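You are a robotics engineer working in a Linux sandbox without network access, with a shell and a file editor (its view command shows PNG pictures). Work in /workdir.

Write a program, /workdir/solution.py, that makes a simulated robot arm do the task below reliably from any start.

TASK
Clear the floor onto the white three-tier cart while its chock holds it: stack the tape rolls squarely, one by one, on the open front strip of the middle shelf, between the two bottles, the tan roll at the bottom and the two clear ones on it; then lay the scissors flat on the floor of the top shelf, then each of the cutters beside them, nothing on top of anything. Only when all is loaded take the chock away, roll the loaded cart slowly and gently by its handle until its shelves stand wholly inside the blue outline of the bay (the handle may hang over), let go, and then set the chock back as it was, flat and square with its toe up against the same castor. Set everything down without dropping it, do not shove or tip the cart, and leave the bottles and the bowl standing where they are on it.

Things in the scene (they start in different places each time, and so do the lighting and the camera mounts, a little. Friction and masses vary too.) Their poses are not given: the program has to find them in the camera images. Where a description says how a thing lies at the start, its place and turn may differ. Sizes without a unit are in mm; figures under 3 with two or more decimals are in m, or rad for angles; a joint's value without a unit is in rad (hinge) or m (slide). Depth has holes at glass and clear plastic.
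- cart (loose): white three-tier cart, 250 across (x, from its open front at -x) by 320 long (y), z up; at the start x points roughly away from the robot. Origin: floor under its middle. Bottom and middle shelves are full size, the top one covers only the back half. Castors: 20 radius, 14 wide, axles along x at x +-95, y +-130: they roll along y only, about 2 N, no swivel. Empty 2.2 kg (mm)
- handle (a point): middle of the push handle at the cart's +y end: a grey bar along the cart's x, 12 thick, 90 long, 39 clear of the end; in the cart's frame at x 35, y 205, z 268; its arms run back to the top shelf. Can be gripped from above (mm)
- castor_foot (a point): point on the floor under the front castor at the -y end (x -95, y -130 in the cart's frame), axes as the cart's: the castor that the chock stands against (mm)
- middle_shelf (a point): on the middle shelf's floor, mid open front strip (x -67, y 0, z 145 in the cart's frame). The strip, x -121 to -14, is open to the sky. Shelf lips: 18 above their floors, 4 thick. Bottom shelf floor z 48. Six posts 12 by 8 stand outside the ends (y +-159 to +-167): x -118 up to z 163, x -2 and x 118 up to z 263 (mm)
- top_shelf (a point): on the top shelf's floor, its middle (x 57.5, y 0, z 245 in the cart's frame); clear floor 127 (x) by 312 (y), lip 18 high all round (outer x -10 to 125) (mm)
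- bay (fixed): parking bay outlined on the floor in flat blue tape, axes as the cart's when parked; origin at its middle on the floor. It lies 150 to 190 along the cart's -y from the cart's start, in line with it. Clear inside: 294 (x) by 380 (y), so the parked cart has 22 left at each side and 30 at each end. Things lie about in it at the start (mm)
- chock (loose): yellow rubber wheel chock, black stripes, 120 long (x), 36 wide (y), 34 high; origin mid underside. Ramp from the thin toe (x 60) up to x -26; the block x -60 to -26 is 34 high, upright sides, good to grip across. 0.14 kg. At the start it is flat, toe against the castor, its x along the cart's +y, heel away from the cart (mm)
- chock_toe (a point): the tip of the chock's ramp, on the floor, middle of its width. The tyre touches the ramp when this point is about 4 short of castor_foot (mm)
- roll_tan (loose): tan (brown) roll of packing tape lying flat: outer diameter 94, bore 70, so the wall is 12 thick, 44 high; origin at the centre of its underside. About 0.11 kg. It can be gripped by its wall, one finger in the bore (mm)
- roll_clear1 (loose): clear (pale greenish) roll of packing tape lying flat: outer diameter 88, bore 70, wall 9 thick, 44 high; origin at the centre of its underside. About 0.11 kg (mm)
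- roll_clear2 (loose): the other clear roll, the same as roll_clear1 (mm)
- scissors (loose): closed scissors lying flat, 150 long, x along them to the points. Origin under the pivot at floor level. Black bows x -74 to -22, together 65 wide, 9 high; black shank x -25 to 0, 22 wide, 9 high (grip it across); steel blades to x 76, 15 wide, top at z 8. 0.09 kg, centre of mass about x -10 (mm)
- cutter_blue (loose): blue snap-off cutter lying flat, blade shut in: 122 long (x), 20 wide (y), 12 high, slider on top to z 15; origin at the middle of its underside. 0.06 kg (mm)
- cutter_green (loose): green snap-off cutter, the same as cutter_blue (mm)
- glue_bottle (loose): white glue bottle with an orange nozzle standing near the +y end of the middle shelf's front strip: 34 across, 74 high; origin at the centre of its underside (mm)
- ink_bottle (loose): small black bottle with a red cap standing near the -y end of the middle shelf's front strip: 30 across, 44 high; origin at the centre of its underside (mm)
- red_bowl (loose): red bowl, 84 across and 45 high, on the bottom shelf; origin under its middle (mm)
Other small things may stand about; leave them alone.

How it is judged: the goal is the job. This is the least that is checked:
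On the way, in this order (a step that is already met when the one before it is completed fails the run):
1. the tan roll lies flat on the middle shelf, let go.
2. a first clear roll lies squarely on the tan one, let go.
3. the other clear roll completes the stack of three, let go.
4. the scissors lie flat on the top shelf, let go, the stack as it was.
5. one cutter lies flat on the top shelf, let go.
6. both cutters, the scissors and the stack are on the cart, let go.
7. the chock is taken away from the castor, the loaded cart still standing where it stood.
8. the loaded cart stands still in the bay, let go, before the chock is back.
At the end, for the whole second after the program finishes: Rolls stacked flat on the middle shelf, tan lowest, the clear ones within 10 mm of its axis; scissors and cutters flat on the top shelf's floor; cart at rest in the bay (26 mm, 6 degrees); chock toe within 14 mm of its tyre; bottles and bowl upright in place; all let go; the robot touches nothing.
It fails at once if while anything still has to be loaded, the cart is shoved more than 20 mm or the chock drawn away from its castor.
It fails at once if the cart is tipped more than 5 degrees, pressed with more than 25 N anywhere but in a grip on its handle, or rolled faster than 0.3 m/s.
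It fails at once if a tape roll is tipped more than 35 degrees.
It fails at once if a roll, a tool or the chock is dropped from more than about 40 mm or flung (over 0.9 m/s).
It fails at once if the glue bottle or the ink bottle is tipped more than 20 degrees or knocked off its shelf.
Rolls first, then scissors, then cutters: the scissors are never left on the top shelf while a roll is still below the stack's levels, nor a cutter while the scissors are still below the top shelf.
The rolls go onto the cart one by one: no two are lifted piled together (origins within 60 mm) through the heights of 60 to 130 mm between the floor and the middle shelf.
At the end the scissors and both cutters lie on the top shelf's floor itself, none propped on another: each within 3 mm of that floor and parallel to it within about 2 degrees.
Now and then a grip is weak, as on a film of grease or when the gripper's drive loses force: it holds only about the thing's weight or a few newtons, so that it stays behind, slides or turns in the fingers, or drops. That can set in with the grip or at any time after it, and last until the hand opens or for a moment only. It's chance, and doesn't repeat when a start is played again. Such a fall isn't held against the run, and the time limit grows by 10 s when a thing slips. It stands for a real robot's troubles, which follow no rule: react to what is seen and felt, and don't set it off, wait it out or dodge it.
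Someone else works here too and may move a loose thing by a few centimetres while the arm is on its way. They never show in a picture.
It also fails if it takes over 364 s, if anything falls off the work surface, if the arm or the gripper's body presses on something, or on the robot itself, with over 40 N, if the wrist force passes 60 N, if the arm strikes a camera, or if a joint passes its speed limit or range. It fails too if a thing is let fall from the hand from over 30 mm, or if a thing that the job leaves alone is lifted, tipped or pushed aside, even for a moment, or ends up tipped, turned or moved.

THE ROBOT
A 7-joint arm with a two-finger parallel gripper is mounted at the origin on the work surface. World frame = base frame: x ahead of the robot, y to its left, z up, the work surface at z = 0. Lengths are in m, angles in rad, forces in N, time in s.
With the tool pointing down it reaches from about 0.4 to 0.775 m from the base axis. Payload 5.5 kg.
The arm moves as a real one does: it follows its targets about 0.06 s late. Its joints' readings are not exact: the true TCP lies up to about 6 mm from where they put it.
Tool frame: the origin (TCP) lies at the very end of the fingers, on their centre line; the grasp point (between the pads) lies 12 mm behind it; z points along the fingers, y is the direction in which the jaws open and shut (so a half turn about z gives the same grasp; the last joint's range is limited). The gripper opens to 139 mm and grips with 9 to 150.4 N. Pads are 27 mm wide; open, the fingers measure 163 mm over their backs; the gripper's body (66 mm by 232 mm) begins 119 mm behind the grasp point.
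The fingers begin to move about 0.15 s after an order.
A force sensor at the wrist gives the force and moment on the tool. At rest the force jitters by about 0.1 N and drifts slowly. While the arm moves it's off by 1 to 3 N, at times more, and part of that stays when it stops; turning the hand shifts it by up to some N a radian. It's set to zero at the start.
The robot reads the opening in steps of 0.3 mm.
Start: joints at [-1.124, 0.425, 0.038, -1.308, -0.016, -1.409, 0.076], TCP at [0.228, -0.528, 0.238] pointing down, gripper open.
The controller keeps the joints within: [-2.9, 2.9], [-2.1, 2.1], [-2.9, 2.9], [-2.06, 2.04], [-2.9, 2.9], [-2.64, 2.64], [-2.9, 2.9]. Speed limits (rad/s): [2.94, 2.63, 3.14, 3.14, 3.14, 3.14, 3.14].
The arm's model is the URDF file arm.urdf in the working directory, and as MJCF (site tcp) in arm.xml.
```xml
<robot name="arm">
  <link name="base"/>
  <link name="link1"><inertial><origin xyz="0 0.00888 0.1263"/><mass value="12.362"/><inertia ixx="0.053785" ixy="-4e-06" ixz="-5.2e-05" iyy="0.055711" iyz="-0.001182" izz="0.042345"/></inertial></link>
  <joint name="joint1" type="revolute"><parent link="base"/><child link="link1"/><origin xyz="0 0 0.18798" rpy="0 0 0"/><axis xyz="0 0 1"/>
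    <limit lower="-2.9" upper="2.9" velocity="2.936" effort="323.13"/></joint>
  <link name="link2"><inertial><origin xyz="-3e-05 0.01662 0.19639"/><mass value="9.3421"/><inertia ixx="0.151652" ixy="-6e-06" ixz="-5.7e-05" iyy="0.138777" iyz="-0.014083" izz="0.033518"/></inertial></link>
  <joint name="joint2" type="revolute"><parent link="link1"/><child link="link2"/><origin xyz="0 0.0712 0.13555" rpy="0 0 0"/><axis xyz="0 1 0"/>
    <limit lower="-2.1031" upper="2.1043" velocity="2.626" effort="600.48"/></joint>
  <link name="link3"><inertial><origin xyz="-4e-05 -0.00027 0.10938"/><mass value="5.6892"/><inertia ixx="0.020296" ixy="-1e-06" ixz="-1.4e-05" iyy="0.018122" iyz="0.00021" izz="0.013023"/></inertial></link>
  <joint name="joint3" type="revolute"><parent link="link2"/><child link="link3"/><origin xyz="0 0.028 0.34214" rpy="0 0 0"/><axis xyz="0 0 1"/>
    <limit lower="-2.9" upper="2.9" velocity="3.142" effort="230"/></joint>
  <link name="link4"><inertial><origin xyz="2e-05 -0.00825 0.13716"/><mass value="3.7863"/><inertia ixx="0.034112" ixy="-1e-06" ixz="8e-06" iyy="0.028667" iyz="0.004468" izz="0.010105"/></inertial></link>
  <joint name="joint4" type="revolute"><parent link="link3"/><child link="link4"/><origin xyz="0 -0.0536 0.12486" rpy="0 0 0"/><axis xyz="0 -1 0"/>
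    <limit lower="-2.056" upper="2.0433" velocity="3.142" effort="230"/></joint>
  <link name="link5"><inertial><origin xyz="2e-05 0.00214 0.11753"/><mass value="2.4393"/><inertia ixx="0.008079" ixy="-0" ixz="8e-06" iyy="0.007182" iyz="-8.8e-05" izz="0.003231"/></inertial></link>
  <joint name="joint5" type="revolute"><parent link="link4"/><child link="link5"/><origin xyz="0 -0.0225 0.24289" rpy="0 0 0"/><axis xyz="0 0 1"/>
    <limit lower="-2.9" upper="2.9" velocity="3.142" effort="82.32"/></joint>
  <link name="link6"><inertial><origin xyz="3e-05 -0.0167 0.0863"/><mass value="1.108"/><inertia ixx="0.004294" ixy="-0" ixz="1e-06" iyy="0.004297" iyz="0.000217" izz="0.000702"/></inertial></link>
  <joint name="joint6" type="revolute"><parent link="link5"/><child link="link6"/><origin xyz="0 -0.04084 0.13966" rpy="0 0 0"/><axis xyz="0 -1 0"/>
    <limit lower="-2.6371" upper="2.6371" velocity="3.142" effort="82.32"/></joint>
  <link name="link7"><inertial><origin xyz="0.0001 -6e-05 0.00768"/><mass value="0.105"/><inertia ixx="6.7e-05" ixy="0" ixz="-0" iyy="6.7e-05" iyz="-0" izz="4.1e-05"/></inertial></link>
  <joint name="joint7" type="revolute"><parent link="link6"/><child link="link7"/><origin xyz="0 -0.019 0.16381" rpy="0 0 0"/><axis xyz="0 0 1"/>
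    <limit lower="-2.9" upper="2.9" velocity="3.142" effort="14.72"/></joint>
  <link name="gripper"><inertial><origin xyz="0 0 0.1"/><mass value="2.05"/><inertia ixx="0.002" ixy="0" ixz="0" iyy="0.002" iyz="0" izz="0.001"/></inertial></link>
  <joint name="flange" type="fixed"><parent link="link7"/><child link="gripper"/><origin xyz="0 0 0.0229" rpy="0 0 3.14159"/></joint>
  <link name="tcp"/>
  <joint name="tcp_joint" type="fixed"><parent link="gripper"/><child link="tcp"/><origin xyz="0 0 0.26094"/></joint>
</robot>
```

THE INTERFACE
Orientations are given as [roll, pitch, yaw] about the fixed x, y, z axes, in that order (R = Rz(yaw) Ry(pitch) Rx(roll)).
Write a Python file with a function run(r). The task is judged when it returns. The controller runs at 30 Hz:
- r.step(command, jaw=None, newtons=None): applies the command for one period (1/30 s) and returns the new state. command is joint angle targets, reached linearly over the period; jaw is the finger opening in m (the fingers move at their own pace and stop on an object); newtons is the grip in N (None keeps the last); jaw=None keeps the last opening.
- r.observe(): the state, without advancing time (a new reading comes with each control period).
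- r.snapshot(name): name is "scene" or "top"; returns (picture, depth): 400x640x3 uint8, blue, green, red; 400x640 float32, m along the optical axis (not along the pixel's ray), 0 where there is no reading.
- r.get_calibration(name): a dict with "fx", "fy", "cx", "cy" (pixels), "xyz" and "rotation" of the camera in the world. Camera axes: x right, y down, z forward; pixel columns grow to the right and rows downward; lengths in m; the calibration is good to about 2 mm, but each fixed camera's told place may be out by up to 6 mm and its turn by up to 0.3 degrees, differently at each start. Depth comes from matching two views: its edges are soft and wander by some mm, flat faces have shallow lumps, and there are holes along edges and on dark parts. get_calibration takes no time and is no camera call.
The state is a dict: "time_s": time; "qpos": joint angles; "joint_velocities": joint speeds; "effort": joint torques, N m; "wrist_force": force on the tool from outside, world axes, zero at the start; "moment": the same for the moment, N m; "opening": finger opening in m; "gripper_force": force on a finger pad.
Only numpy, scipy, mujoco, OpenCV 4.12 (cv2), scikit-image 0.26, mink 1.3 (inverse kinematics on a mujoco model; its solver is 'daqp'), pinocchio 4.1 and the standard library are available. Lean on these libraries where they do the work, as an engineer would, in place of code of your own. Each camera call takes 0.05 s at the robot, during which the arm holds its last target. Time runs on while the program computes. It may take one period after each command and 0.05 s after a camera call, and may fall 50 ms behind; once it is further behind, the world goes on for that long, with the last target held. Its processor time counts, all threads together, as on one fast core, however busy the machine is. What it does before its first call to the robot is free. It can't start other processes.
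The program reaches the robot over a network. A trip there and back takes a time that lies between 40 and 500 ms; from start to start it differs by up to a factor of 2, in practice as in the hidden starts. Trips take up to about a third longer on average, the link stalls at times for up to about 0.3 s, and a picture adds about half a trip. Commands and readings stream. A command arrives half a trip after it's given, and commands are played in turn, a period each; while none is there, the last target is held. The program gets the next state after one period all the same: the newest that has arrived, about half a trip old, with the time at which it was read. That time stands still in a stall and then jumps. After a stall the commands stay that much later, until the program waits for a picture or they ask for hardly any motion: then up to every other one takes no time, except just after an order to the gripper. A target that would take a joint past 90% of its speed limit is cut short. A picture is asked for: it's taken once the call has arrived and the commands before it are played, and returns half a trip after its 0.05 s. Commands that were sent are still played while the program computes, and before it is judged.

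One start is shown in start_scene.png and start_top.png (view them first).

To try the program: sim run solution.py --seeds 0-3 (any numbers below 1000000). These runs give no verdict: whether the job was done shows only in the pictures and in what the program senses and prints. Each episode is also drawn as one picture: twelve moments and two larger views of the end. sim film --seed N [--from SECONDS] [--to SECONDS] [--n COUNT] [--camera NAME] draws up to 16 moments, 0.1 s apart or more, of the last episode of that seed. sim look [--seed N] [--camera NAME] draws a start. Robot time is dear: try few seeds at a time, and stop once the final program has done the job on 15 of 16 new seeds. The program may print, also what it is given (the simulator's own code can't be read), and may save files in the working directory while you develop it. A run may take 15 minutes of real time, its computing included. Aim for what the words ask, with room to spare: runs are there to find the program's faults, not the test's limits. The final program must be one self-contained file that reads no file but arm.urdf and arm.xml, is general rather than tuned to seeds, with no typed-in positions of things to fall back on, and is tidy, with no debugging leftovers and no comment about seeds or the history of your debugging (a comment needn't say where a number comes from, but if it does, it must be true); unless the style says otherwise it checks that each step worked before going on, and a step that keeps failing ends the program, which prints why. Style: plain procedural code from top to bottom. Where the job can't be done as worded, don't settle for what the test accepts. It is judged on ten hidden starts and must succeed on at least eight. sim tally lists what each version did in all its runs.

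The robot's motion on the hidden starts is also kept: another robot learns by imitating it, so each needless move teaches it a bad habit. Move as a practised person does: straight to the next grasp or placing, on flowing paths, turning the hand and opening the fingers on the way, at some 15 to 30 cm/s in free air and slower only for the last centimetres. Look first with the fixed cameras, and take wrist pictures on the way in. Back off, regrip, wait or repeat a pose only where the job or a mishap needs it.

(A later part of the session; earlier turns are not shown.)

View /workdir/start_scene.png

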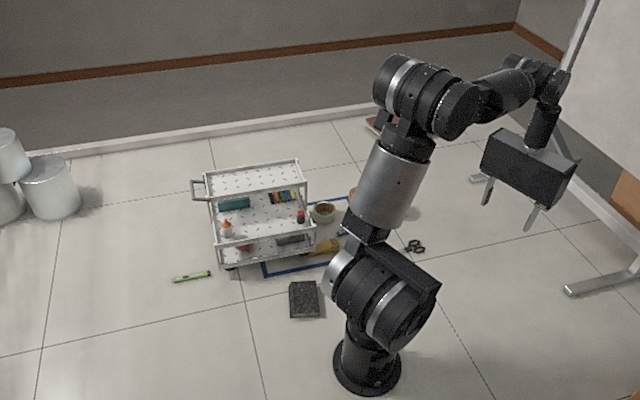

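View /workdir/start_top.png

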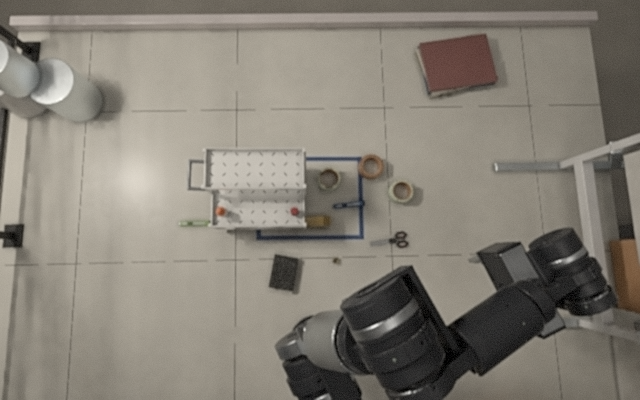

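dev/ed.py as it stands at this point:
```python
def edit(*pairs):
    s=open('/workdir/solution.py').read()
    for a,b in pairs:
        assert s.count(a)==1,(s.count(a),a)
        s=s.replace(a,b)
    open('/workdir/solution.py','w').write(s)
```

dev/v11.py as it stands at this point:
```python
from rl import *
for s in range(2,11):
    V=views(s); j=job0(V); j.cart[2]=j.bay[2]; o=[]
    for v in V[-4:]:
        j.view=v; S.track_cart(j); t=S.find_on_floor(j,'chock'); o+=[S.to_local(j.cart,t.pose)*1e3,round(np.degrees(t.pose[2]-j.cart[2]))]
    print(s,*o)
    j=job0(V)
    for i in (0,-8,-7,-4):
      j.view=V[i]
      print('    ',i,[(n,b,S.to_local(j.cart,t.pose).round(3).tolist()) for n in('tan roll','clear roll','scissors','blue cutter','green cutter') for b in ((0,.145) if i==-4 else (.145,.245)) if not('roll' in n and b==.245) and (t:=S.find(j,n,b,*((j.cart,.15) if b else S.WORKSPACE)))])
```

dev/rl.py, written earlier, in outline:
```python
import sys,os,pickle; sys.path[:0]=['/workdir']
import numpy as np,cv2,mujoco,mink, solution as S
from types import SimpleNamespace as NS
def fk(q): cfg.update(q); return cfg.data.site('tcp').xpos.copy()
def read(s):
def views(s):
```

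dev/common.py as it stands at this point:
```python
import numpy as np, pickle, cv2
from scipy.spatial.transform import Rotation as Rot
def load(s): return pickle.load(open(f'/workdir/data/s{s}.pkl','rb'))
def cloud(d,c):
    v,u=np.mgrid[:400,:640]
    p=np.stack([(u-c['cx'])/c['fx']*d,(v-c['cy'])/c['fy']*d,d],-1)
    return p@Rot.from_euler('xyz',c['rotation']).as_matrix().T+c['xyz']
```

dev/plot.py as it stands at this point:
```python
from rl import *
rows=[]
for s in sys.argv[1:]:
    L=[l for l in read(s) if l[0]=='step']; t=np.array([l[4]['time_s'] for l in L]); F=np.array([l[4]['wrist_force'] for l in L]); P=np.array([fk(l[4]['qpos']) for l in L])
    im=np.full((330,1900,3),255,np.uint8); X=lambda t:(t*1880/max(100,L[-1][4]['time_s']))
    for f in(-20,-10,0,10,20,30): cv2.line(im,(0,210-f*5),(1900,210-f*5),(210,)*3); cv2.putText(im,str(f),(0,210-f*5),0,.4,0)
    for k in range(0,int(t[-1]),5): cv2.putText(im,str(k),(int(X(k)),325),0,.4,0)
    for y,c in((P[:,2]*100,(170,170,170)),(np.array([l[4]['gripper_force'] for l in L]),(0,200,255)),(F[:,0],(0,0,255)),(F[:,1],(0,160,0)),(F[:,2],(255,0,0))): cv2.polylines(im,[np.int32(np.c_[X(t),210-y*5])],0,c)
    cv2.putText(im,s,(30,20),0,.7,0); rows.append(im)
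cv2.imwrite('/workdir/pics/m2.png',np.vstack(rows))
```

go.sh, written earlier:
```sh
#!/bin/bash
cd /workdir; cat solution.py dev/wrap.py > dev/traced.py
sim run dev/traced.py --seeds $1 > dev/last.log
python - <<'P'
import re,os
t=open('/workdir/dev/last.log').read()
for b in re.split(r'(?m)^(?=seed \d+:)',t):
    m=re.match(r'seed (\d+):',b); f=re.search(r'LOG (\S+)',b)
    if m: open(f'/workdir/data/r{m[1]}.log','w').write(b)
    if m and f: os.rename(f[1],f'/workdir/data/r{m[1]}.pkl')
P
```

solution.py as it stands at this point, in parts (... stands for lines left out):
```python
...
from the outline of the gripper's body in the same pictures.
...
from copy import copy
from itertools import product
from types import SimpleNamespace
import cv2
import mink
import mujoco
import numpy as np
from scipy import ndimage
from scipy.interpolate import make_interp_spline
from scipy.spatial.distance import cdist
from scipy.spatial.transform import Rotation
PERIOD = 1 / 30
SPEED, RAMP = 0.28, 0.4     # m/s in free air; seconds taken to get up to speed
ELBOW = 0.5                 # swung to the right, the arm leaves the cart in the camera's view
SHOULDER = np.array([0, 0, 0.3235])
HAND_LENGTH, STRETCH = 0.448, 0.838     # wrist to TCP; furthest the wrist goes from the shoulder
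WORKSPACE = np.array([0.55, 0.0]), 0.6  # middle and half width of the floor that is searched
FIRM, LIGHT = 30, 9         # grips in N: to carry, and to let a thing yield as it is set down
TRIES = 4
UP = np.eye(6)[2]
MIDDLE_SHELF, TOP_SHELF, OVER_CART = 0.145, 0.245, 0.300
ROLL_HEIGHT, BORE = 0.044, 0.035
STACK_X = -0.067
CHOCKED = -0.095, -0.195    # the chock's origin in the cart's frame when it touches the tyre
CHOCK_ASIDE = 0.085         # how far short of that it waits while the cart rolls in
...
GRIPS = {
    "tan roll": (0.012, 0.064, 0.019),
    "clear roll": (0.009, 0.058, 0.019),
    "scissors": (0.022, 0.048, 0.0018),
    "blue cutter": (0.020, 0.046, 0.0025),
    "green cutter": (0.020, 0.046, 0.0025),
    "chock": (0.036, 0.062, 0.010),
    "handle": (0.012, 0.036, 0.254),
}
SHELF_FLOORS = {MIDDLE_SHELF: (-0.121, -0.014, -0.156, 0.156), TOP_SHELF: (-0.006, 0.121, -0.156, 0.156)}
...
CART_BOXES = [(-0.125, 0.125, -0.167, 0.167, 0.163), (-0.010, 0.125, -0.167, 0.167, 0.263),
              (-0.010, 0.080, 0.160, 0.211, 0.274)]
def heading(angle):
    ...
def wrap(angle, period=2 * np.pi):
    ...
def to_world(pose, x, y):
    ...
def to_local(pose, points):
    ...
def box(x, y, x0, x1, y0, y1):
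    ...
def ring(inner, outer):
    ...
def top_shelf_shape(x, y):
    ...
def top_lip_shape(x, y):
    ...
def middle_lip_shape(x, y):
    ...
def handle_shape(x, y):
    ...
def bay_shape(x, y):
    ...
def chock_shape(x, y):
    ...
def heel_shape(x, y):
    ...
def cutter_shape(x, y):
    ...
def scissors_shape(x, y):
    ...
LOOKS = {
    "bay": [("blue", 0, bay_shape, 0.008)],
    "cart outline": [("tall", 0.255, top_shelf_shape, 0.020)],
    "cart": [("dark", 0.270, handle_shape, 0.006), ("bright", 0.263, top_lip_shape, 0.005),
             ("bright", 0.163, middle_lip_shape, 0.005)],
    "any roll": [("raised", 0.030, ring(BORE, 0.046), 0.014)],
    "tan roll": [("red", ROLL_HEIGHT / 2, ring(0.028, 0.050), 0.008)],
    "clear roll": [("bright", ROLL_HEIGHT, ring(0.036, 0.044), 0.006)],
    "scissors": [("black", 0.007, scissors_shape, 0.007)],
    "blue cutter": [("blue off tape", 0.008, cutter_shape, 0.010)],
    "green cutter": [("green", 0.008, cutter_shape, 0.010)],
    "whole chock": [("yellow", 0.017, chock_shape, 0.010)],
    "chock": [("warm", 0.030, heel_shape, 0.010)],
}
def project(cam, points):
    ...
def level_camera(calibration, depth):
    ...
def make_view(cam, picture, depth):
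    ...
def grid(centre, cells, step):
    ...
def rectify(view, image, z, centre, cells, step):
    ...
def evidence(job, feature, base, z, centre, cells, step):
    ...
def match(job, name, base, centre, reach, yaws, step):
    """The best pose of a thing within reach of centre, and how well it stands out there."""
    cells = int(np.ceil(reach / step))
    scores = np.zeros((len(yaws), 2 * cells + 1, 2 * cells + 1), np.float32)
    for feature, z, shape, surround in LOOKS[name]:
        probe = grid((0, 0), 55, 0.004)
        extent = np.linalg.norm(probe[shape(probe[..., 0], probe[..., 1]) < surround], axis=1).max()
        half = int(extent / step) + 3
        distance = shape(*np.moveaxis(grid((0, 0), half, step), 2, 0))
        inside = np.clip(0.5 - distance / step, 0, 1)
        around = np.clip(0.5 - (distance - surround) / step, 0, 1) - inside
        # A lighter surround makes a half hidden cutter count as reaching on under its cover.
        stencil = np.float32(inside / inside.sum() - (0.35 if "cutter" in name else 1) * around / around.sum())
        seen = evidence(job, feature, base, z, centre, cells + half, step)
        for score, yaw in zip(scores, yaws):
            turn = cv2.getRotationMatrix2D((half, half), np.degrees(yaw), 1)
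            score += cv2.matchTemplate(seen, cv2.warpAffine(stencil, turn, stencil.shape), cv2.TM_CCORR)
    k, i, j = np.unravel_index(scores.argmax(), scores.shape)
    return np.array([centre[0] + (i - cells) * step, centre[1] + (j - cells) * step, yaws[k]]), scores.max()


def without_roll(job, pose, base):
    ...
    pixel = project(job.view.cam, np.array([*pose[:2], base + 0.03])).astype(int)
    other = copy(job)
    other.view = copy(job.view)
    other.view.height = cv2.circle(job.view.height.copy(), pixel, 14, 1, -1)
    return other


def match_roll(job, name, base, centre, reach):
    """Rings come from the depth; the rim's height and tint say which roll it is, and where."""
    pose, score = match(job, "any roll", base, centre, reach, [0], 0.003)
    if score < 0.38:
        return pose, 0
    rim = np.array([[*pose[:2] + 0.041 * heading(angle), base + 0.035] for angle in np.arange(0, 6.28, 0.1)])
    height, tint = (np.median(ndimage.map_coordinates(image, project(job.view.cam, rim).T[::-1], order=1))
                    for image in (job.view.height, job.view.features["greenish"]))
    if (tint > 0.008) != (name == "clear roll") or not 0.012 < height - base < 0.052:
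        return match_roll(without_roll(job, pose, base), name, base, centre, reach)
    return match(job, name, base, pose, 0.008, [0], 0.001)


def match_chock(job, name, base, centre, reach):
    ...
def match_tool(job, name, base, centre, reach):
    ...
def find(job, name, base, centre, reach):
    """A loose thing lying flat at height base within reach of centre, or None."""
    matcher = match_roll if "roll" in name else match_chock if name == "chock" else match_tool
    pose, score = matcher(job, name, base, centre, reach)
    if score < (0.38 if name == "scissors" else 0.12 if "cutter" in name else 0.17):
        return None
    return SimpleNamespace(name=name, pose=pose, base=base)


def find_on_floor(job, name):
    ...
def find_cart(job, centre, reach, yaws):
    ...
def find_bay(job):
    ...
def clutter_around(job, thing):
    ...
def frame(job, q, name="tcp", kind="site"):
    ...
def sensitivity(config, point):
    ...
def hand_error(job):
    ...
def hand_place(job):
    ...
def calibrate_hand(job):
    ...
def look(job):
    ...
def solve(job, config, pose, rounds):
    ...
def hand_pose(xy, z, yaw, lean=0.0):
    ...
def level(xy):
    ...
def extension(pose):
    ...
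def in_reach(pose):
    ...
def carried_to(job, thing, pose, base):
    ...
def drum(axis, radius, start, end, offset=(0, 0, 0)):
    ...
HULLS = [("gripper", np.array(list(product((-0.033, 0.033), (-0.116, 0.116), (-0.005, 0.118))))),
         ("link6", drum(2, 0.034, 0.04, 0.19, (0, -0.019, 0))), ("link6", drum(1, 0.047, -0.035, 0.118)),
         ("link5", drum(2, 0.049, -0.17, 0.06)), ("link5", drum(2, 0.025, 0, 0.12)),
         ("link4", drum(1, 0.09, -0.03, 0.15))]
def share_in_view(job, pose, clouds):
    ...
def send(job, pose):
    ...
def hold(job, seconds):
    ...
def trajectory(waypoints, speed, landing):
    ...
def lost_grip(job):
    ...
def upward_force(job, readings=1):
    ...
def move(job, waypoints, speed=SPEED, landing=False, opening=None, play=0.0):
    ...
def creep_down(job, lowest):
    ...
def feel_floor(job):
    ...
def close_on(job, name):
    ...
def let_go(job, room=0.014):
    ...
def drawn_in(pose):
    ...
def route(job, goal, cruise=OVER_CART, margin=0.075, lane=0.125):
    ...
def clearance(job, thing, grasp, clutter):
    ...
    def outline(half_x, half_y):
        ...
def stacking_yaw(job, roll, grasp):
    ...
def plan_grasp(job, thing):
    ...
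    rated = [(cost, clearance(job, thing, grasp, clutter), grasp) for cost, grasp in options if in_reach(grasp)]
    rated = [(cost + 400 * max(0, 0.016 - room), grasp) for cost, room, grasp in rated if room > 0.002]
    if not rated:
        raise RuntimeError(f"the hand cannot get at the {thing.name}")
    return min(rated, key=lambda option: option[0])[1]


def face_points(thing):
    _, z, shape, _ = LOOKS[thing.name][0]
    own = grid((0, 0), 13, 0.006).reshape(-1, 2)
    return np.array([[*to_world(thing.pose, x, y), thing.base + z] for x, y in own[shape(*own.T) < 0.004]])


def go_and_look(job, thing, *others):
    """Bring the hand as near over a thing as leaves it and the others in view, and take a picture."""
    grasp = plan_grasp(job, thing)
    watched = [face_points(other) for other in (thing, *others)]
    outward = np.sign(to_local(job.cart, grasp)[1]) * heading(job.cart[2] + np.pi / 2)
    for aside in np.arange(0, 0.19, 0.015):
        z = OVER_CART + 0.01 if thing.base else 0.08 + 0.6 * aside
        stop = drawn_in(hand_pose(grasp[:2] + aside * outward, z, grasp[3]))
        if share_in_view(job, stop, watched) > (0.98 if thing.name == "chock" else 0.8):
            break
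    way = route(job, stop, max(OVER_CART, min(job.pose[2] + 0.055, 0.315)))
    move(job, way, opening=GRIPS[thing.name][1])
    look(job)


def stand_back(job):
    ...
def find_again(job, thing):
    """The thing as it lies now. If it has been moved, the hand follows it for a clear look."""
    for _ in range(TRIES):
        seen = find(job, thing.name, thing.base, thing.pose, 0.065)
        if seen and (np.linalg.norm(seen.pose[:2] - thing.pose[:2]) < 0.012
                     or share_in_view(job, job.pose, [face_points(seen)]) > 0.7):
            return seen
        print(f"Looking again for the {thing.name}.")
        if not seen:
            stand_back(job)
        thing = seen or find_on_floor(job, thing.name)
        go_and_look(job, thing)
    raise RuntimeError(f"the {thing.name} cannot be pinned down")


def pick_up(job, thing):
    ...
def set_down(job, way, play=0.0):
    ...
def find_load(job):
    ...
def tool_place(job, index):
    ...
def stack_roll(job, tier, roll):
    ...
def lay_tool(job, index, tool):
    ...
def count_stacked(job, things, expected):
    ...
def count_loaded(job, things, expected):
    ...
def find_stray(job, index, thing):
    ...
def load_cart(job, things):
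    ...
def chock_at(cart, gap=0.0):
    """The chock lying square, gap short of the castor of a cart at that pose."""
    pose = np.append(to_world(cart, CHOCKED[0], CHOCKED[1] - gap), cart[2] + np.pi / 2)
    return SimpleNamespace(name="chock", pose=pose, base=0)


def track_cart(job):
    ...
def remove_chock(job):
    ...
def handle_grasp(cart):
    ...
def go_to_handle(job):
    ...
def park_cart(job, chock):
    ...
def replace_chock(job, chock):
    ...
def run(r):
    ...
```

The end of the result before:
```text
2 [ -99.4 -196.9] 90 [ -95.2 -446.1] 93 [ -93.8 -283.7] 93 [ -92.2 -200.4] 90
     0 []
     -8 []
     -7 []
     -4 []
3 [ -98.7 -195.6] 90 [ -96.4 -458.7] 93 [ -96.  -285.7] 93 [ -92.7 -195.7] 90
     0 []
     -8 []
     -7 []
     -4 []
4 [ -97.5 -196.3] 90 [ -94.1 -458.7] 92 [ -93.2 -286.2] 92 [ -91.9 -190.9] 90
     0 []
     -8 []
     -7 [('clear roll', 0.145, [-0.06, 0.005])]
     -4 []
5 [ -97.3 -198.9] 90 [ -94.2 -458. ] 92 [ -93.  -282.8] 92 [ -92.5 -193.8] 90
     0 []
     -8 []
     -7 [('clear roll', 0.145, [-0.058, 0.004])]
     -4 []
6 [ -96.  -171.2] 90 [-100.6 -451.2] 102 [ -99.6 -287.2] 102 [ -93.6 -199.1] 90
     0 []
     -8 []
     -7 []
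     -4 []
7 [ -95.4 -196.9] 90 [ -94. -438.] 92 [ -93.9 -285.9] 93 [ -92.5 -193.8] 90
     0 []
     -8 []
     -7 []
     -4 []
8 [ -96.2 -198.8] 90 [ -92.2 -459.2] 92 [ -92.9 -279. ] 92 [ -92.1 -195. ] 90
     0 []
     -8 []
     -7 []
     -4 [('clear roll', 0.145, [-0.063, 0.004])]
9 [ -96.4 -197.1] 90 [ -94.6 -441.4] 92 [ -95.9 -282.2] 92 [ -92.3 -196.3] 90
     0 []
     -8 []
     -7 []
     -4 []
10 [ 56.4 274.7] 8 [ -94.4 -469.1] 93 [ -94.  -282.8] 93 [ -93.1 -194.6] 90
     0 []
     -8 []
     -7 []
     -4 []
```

```bash
cd /workdir/dev; python - <<'E'
from ed import edit
edit(('''    height, tint = (np.median(ndimage.map_coordinates(image, project(job.view.cam, rim).T[::-1], order=1))
                    for image in (job.view.height, job.view.features["greenish"]))
    if (tint > 0.008) != (name == "clear roll") or not 0.012 < height - base < 0.052:
''','''    height, tint = (ndimage.map_coordinates(image, project(job.view.cam, rim).T[::-1], order=1)
                    for image in (job.view.height, job.view.features["greenish"]))
    on_rim = abs(height - base - 0.031) < 0.022
    if on_rim.mean() < 0.5 or (np.median(tint[on_rim]) > 0.008) != (name == "clear roll"):
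'''),
('''        # A lighter surround makes a half hidden cutter count as reaching on under its cover.
        stencil = np.float32(inside / inside.sum() - (0.35 if "cutter" in name else 1) * around / around.sum())
''','''        # A lighter surround makes a half hidden bar count as reaching on under its cover.
        weight = 0.35 if shape in (cutter_shape, chock_shape) else 1
        stencil = np.float32(inside / inside.sum() - weight * around / around.sum())
'''),
('''    if score < (0.38 if name == "scissors" else 0.12 if "cutter" in name else 0.17):
''','''    feature, z, shape, _ = LOOKS[name][0]
    face = shape(*np.moveaxis(to_local(pose, grid(pose, 40, 0.002)), 2, 0)) < 0
    support = evidence(job, feature, base, z, pose, 40, 0.002)[face].mean()
    if score < (0.38 if name == "scissors" else 0.12) or support < 0.04:
'''),
('''    return np.array([[*to_world(thing.pose, x, y), thing.base + z] for x, y in own[shape(*own.T) < 0.004]])''','''    own = own[shape(*own.T) < (0.012 if thing.name == "chock" else 0.004)]
    return np.array([[*to_world(thing.pose, x, y), thing.base + z] for x, y in own])'''),
('''def face_points(thing):
''','''def face_points(thing):
    """Points that the camera has to see to find the thing."""
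'''))
E
python v11.py | grep -v '\[\]'; cat > v12.py <<'E'
from rl import *
import collections
from common import load
R=collections.defaultdict(list); RR=[]
def prof(f,e,a):
    if e=='return' and f.f_code.co_name=='find' and a and 'support' in f.f_locals: l=f.f_locals; R[l['name'],l['base']].append((l['score'],l['support']))
    if e=='return' and f.f_code.co_name=='match_roll' and 'on_rim' in f.f_locals: l=f.f_locals; RR.append((l['base'],l['score'],l['on_rim'].mean(),np.median(l['tint'][l['on_rim']])))
sys.setprofile(prof)
for s in sys.argv[1:]:
    V=views(s); j=job0(V); j.cart[2]=j.bay[2]; T=S.find_load(j); j.blades=1
    o=[]
    for i,e in zip(range(-9,-3),range(1,7)):
        j.view=V[i]; o.append(S.count_loaded(j,T,e))
        if e<6: o.append(bool(S.find(j,T[e].name,0,T[e].pose,.065)))
    print(s,o)
sys.setprofile(None); np.set_printoptions(precision=3)
for k,v in R.items(): print(k,np.min(v,0),np.median(v,0))
RR=np.array(RR); RR=RR[RR[:,2]>.5]
for b in np.unique(RR[:,0]): print(b,np.sort(RR[RR[:,0]==b][:,1])[:4],np.sort(RR[RR[:,0]==b][:,2])[:4])
print(RR[RR[:,3]<.008,3].max(),RR[RR[:,3]>.008,3].min())
E
python v12.py 2 3 4 5 6 7 8 9 10
```

```text
2 [ -99.4 -196.9] 90 [ -95.2 -446.1] 93 [ -93.8 -283.7] 93 [ -92.2 -200.4] 90
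3 [ -98.7 -195.6] 90 [ -96.4 -458.7] 93 [ -96.  -285.7] 93 [ -92.7 -195.7] 90
4 [ -97.5 -196.3] 90 [ -94.1 -458.7] 92 [ -93.2 -286.2] 92 [ -91.9 -190.9] 90
     -7 [('tan roll', 0.145, [-0.065, -0.003])]
5 [ -97.3 -198.9] 90 [ -94.2 -458. ] 92 [ -93.  -282.8] 92 [ -92.5 -193.8] 90
6 [ -96.  -171.2] 90 [-100.6 -451.2] 102 [ -99.6 -287.2] 102 [ -93.6 -199.1] 90
7 [ -95.4 -196.9] 90 [ -94. -438.] 92 [ -92.9 -285.8] 92 [ -92.5 -193.8] 90
8 [ -96.2 -198.8] 90 [ -92.2 -459.2] 92 [ -92.9 -279. ] 92 [ -92.1 -195. ] 90
9 [ -96.4 -197.1] 90 [ -94.6 -441.4] 92 [ -95.9 -282.2] 92 [ -92.3 -196.3] 90
10 [ -95.  -195.7] 90 [ -94.4 -469.1] 93 [ -94.  -282.8] 93 [ -93.1 -194.6] 90
2 [1, True, 2, True, 3, True, 4, True, 5, True, 6]
3 [1, True, 2, True, 3, True, 4, True, 5, True, 6]
4 [1, True, 2, True, 3, True, 4, True, 5, True, 6]
5 [1, True, 2, True, 3, True, 4, True, 5, True, 6]
6 [1, True, 2, True, 3, True, 4, True, 5, True, 6]
7 [1, True, 2, True, 3, True, 4, True, 5, True, 6]
8 [1, True, 2, True, 3, True, 4, True, 5, True, 6]
9 [1, True, 2, True, 3, True, 4, True, 5, True, 6]
10 [1, True, 2, True, 3, True, 4, True, 5, True, 6]
('clear roll', 0) [0.273 0.146] [0.676 0.645]
('blue cutter', 0) [0.193 0.196] [0.344 0.323]
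('green cutter', 0) [0.399 0.401] [0.587 0.614]
('tan roll', 0) [0.41  0.538] [0.482 0.604]
('scissors', 0) [0.503 0.534] [0.636 0.731]
('tan roll', 0.145) [0.549 0.422] [0.622 0.551]
('clear roll', 0.189) [0.789 0.704] [0.852 0.83 ]
('clear roll', 0.23299999999999998) [0.65  0.608] [0.813 0.83 ]
('scissors', 0.245) [0.546 0.487] [0.699 0.721]
('blue cutter', 0.245) [0.449 0.457] [0.531 0.555]
('green cutter', 0.245) [0.514 0.506] [0.607 0.583]
0.0 [0.456 0.503 0.541 0.543] [0.603 0.746 0.825 0.825]
0.145 [0.779 0.809 0.831 0.867] [1. 1. 1. 1.]
0.189 [0.509 0.562 0.572 0.572] [0.889 0.921 0.952 0.968]
0.23299999999999998 [0.459 0.466 0.472 0.472] [0.794 0.81  0.825 0.825]
0.0018382645212113857 0.015464716590940952
```

```bash
cd /workdir/dev; python - <<'E'
from ed import edit
edit(("    if score < 0.38:\n        return pose, 0","    if score < 0.34:\n        return pose, 0"),
('''    if on_rim.mean() < 0.5 or (''','''    buried = base > 0 and (abs(height - base - 0.1) < 0.04).mean() > 0.25
    if on_rim.mean() < 0.45 or buried or ('''),
("    return SimpleNamespace(name=name, pose=pose, base=base)","    return SimpleNamespace(name=name, pose=pose, base=base, score=score)"),
('name="chock", pose=pose, base=0)','name="chock", pose=pose, base=0, score=0)'),
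('''        if seen and (np.linalg.norm(seen.pose[:2] - thing.pose[:2]) < 0.012
                     or share_in_view(job, job.pose, [face_points(seen)]) > 0.7):
            return seen
''','''        if seen and np.linalg.norm(seen.pose[:2] - thing.pose[:2]) < 0.012:
            return seen if seen.score > 0.7 * thing.score else thing
        if seen and share_in_view(job, job.pose, [face_points(seen)]) > enough_in_view(seen) - 0.05:
            return seen
'''),('''(0.98 if thing.name == "chock" else 0.8):''','enough_in_view(thing):'),
('def go_and_look(','''def enough_in_view(thing):
    return 0.97 if thing.name == "chock" else 0.8


def go_and_look('''))
E
cp wrap.py wrap0.py; cat >> wrap.py <<'E'
_F={'n':None,'k':0,'done':set()}
_co=close_on
def close_on(job,name):
    o=_co(job,name); _F['n']=name; _F['k']=0; _F['c']=_F.get('c',0)+(name=='chock'); return o
_sd=send
def send(job,pose):
    n=_F['n']; A=job.cart[0]>.535; x,y=to_local(job.cart,pose)
    if job.held and (n,_F['c']>2) not in _F['done']:
        go={'scissors':pose[2]>.10 if A else y>-.12,'green cutter':abs(y-.062)<.05,'blue cutter':pose[2]>.2 and A,'chock':y<-.3 if _F['c']<3 else y>-.29,'handle':y<.12 and A,'clear roll':pose[2]>.13 and not A}.get(n)
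        if go: _F['done'].add((n,_F['c']>2)); _F['k']=7; print('  INJECT drop',n,job.robot.t)
    if _F['k']: _F['k']-=1; job.jaw=GRIPS[n][0]+.012 if _F['k'] else 0.
    _sd(job,pose)
_ct=carried_to
def carried_to(job,t,pose,base):
    g=_ct(job,t,pose,base)
    if t.name=='clear roll' and 'off' not in _F['done'] and (base>.2)==(job.cart[0]>.535): _F['done'].add('off'); g[1]+=.009; print('  INJECT offset')
    return g
E
./go.sh 10-11; cp wrap.py wrap_inject.py; cp wrap0.py wrap.py; grep -vE "calibrate|let_go" last.log | uniq | cut -c1-130; python plot.py 10 11
```

```text
seed 10: stopped at 9.46 s: the program stopped with an error, or used up its computing time (9.46 s, 0.44 s of it while the progr
  peaks (forces smoothed over 0.04 s; joint_speed as a share of its limit): {'wrist_N': 4.72, 'joint_speed': 0.27}
  printed:
    Traceback (most recent call last):
      File "/workdir/dev/traced.py", line 1031, in run
        def run(r): _run(_R(r))
                    ~~~~^^^^^^^
      File "/workdir/dev/traced.py", line 992, in run
        load_cart(job, find_load(job))
        ~~~~~~~~~^^^^^^^^^^^^^^^^^^^^^
      File "/workdir/dev/traced.py", line 860, in load_cart
        delivered = pick_up(job, thing) and carry(job, loaded, thing)
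                                            ~~~~~^^^^^^^^^^^^^^^^^^^^
      File "/workdir/dev/traced.py", line 806, in stack_roll
        return set_down(job, way, play=0.018)
      File "/workdir/dev/traced.py", line 763, in set_down
      File "/workdir/dev/traced.py", line 1018, in g
        o=f(job,*a,**k); m=show(job,a,o)
                           ~~~~^^^^^^^^^
      File "/workdir/dev/traced.py", line 1028, in <lambda>
    IndexError: invalid index to scalar variable.
    LOG /workdir/data/run_360582261.pkl
      0.0 find_cart [534. 132. -57.] 
      0.0 find clear roll 0 [ 100.3 -406.9] 3
      0.0 find clear roll 0 [ 161.1 -296.3] 3
      0.0 find blue cutter 0 [-44.5 288.9] 73
      0.0 find green cutter 0 [  23.8 -311.2] 83
      0.0 find tan roll 0 [  54.3 -529.8] 3
      0.0 find scissors 0 [-130.6 -414.1] 102
      2.3 go_and_look tan roll [-37.6 -34.8]
      2.3 find tan roll 0 [  53.  -524.8] 3
      4.6 close_on tan roll True 13.0 34 yaw -63 at [  17.5 -545.3] err [ 0.  -0.1  0.1]
seed 11: stopped at 9.77 s: the program stopped with an error, or used up its computing time (9.77 s, 0.47 s of it while the progr
  peaks (forces smoothed over 0.04 s; joint_speed as a share of its limit): {'wrist_N': 3.33, 'joint_speed': 0.37}
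  printed:
    Traceback (most recent call last):
      File "/workdir/dev/traced.py", line 1031, in run
        def run(r): _run(_R(r))
                    ~~~~^^^^^^^
      File "/workdir/dev/traced.py", line 992, in run
        load_cart(job, find_load(job))
        ~~~~~~~~~^^^^^^^^^^^^^^^^^^^^^
      File "/workdir/dev/traced.py", line 860, in load_cart
        delivered = pick_up(job, thing) and carry(job, loaded, thing)
                                            ~~~~~^^^^^^^^^^^^^^^^^^^^
      File "/workdir/dev/traced.py", line 806, in stack_roll
        return set_down(job, way, play=0.018)
      File "/workdir/dev/traced.py", line 763, in set_down
      File "/workdir/dev/traced.py", line 1018, in g
        o=f(job,*a,**k); m=show(job,a,o)
                           ~~~~^^^^^^^^^
      File "/workdir/dev/traced.py", line 1028, in <lambda>
    IndexError: invalid index to scalar variable.
    LOG /workdir/data/run_330737137.pkl
      0.0 find_cart [533. 103. -65.] 
      0.0 find clear roll 0 [ 109.1 -370.9] 4
      0.0 find clear roll 0 [  -2.2 -478.5] 4
      0.0 find blue cutter 0 [ -29.  -335.1] 78
      0.0 find green cutter 0 [-37.8 275.9] 79
      0.0 find tan roll 0 [  82.1 -238.5] 4
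      0.0 find scissors 0 [-118.9 -433.1] 68
      2.7 go_and_look tan roll [-47.1 -97.3]
      2.7 find tan roll 0 [  80.  -237.7] 4
      5.1 close_on tan roll True 12.7 27 yaw -79 at [  40.4 -248.3] err [ 0.1 -0.   0.1]
seed 10 drawn, picture: /workdir/pics/film_28_10.png
seed 11 drawn, picture: /workdir/pics/film_28_11.png
2 run
```

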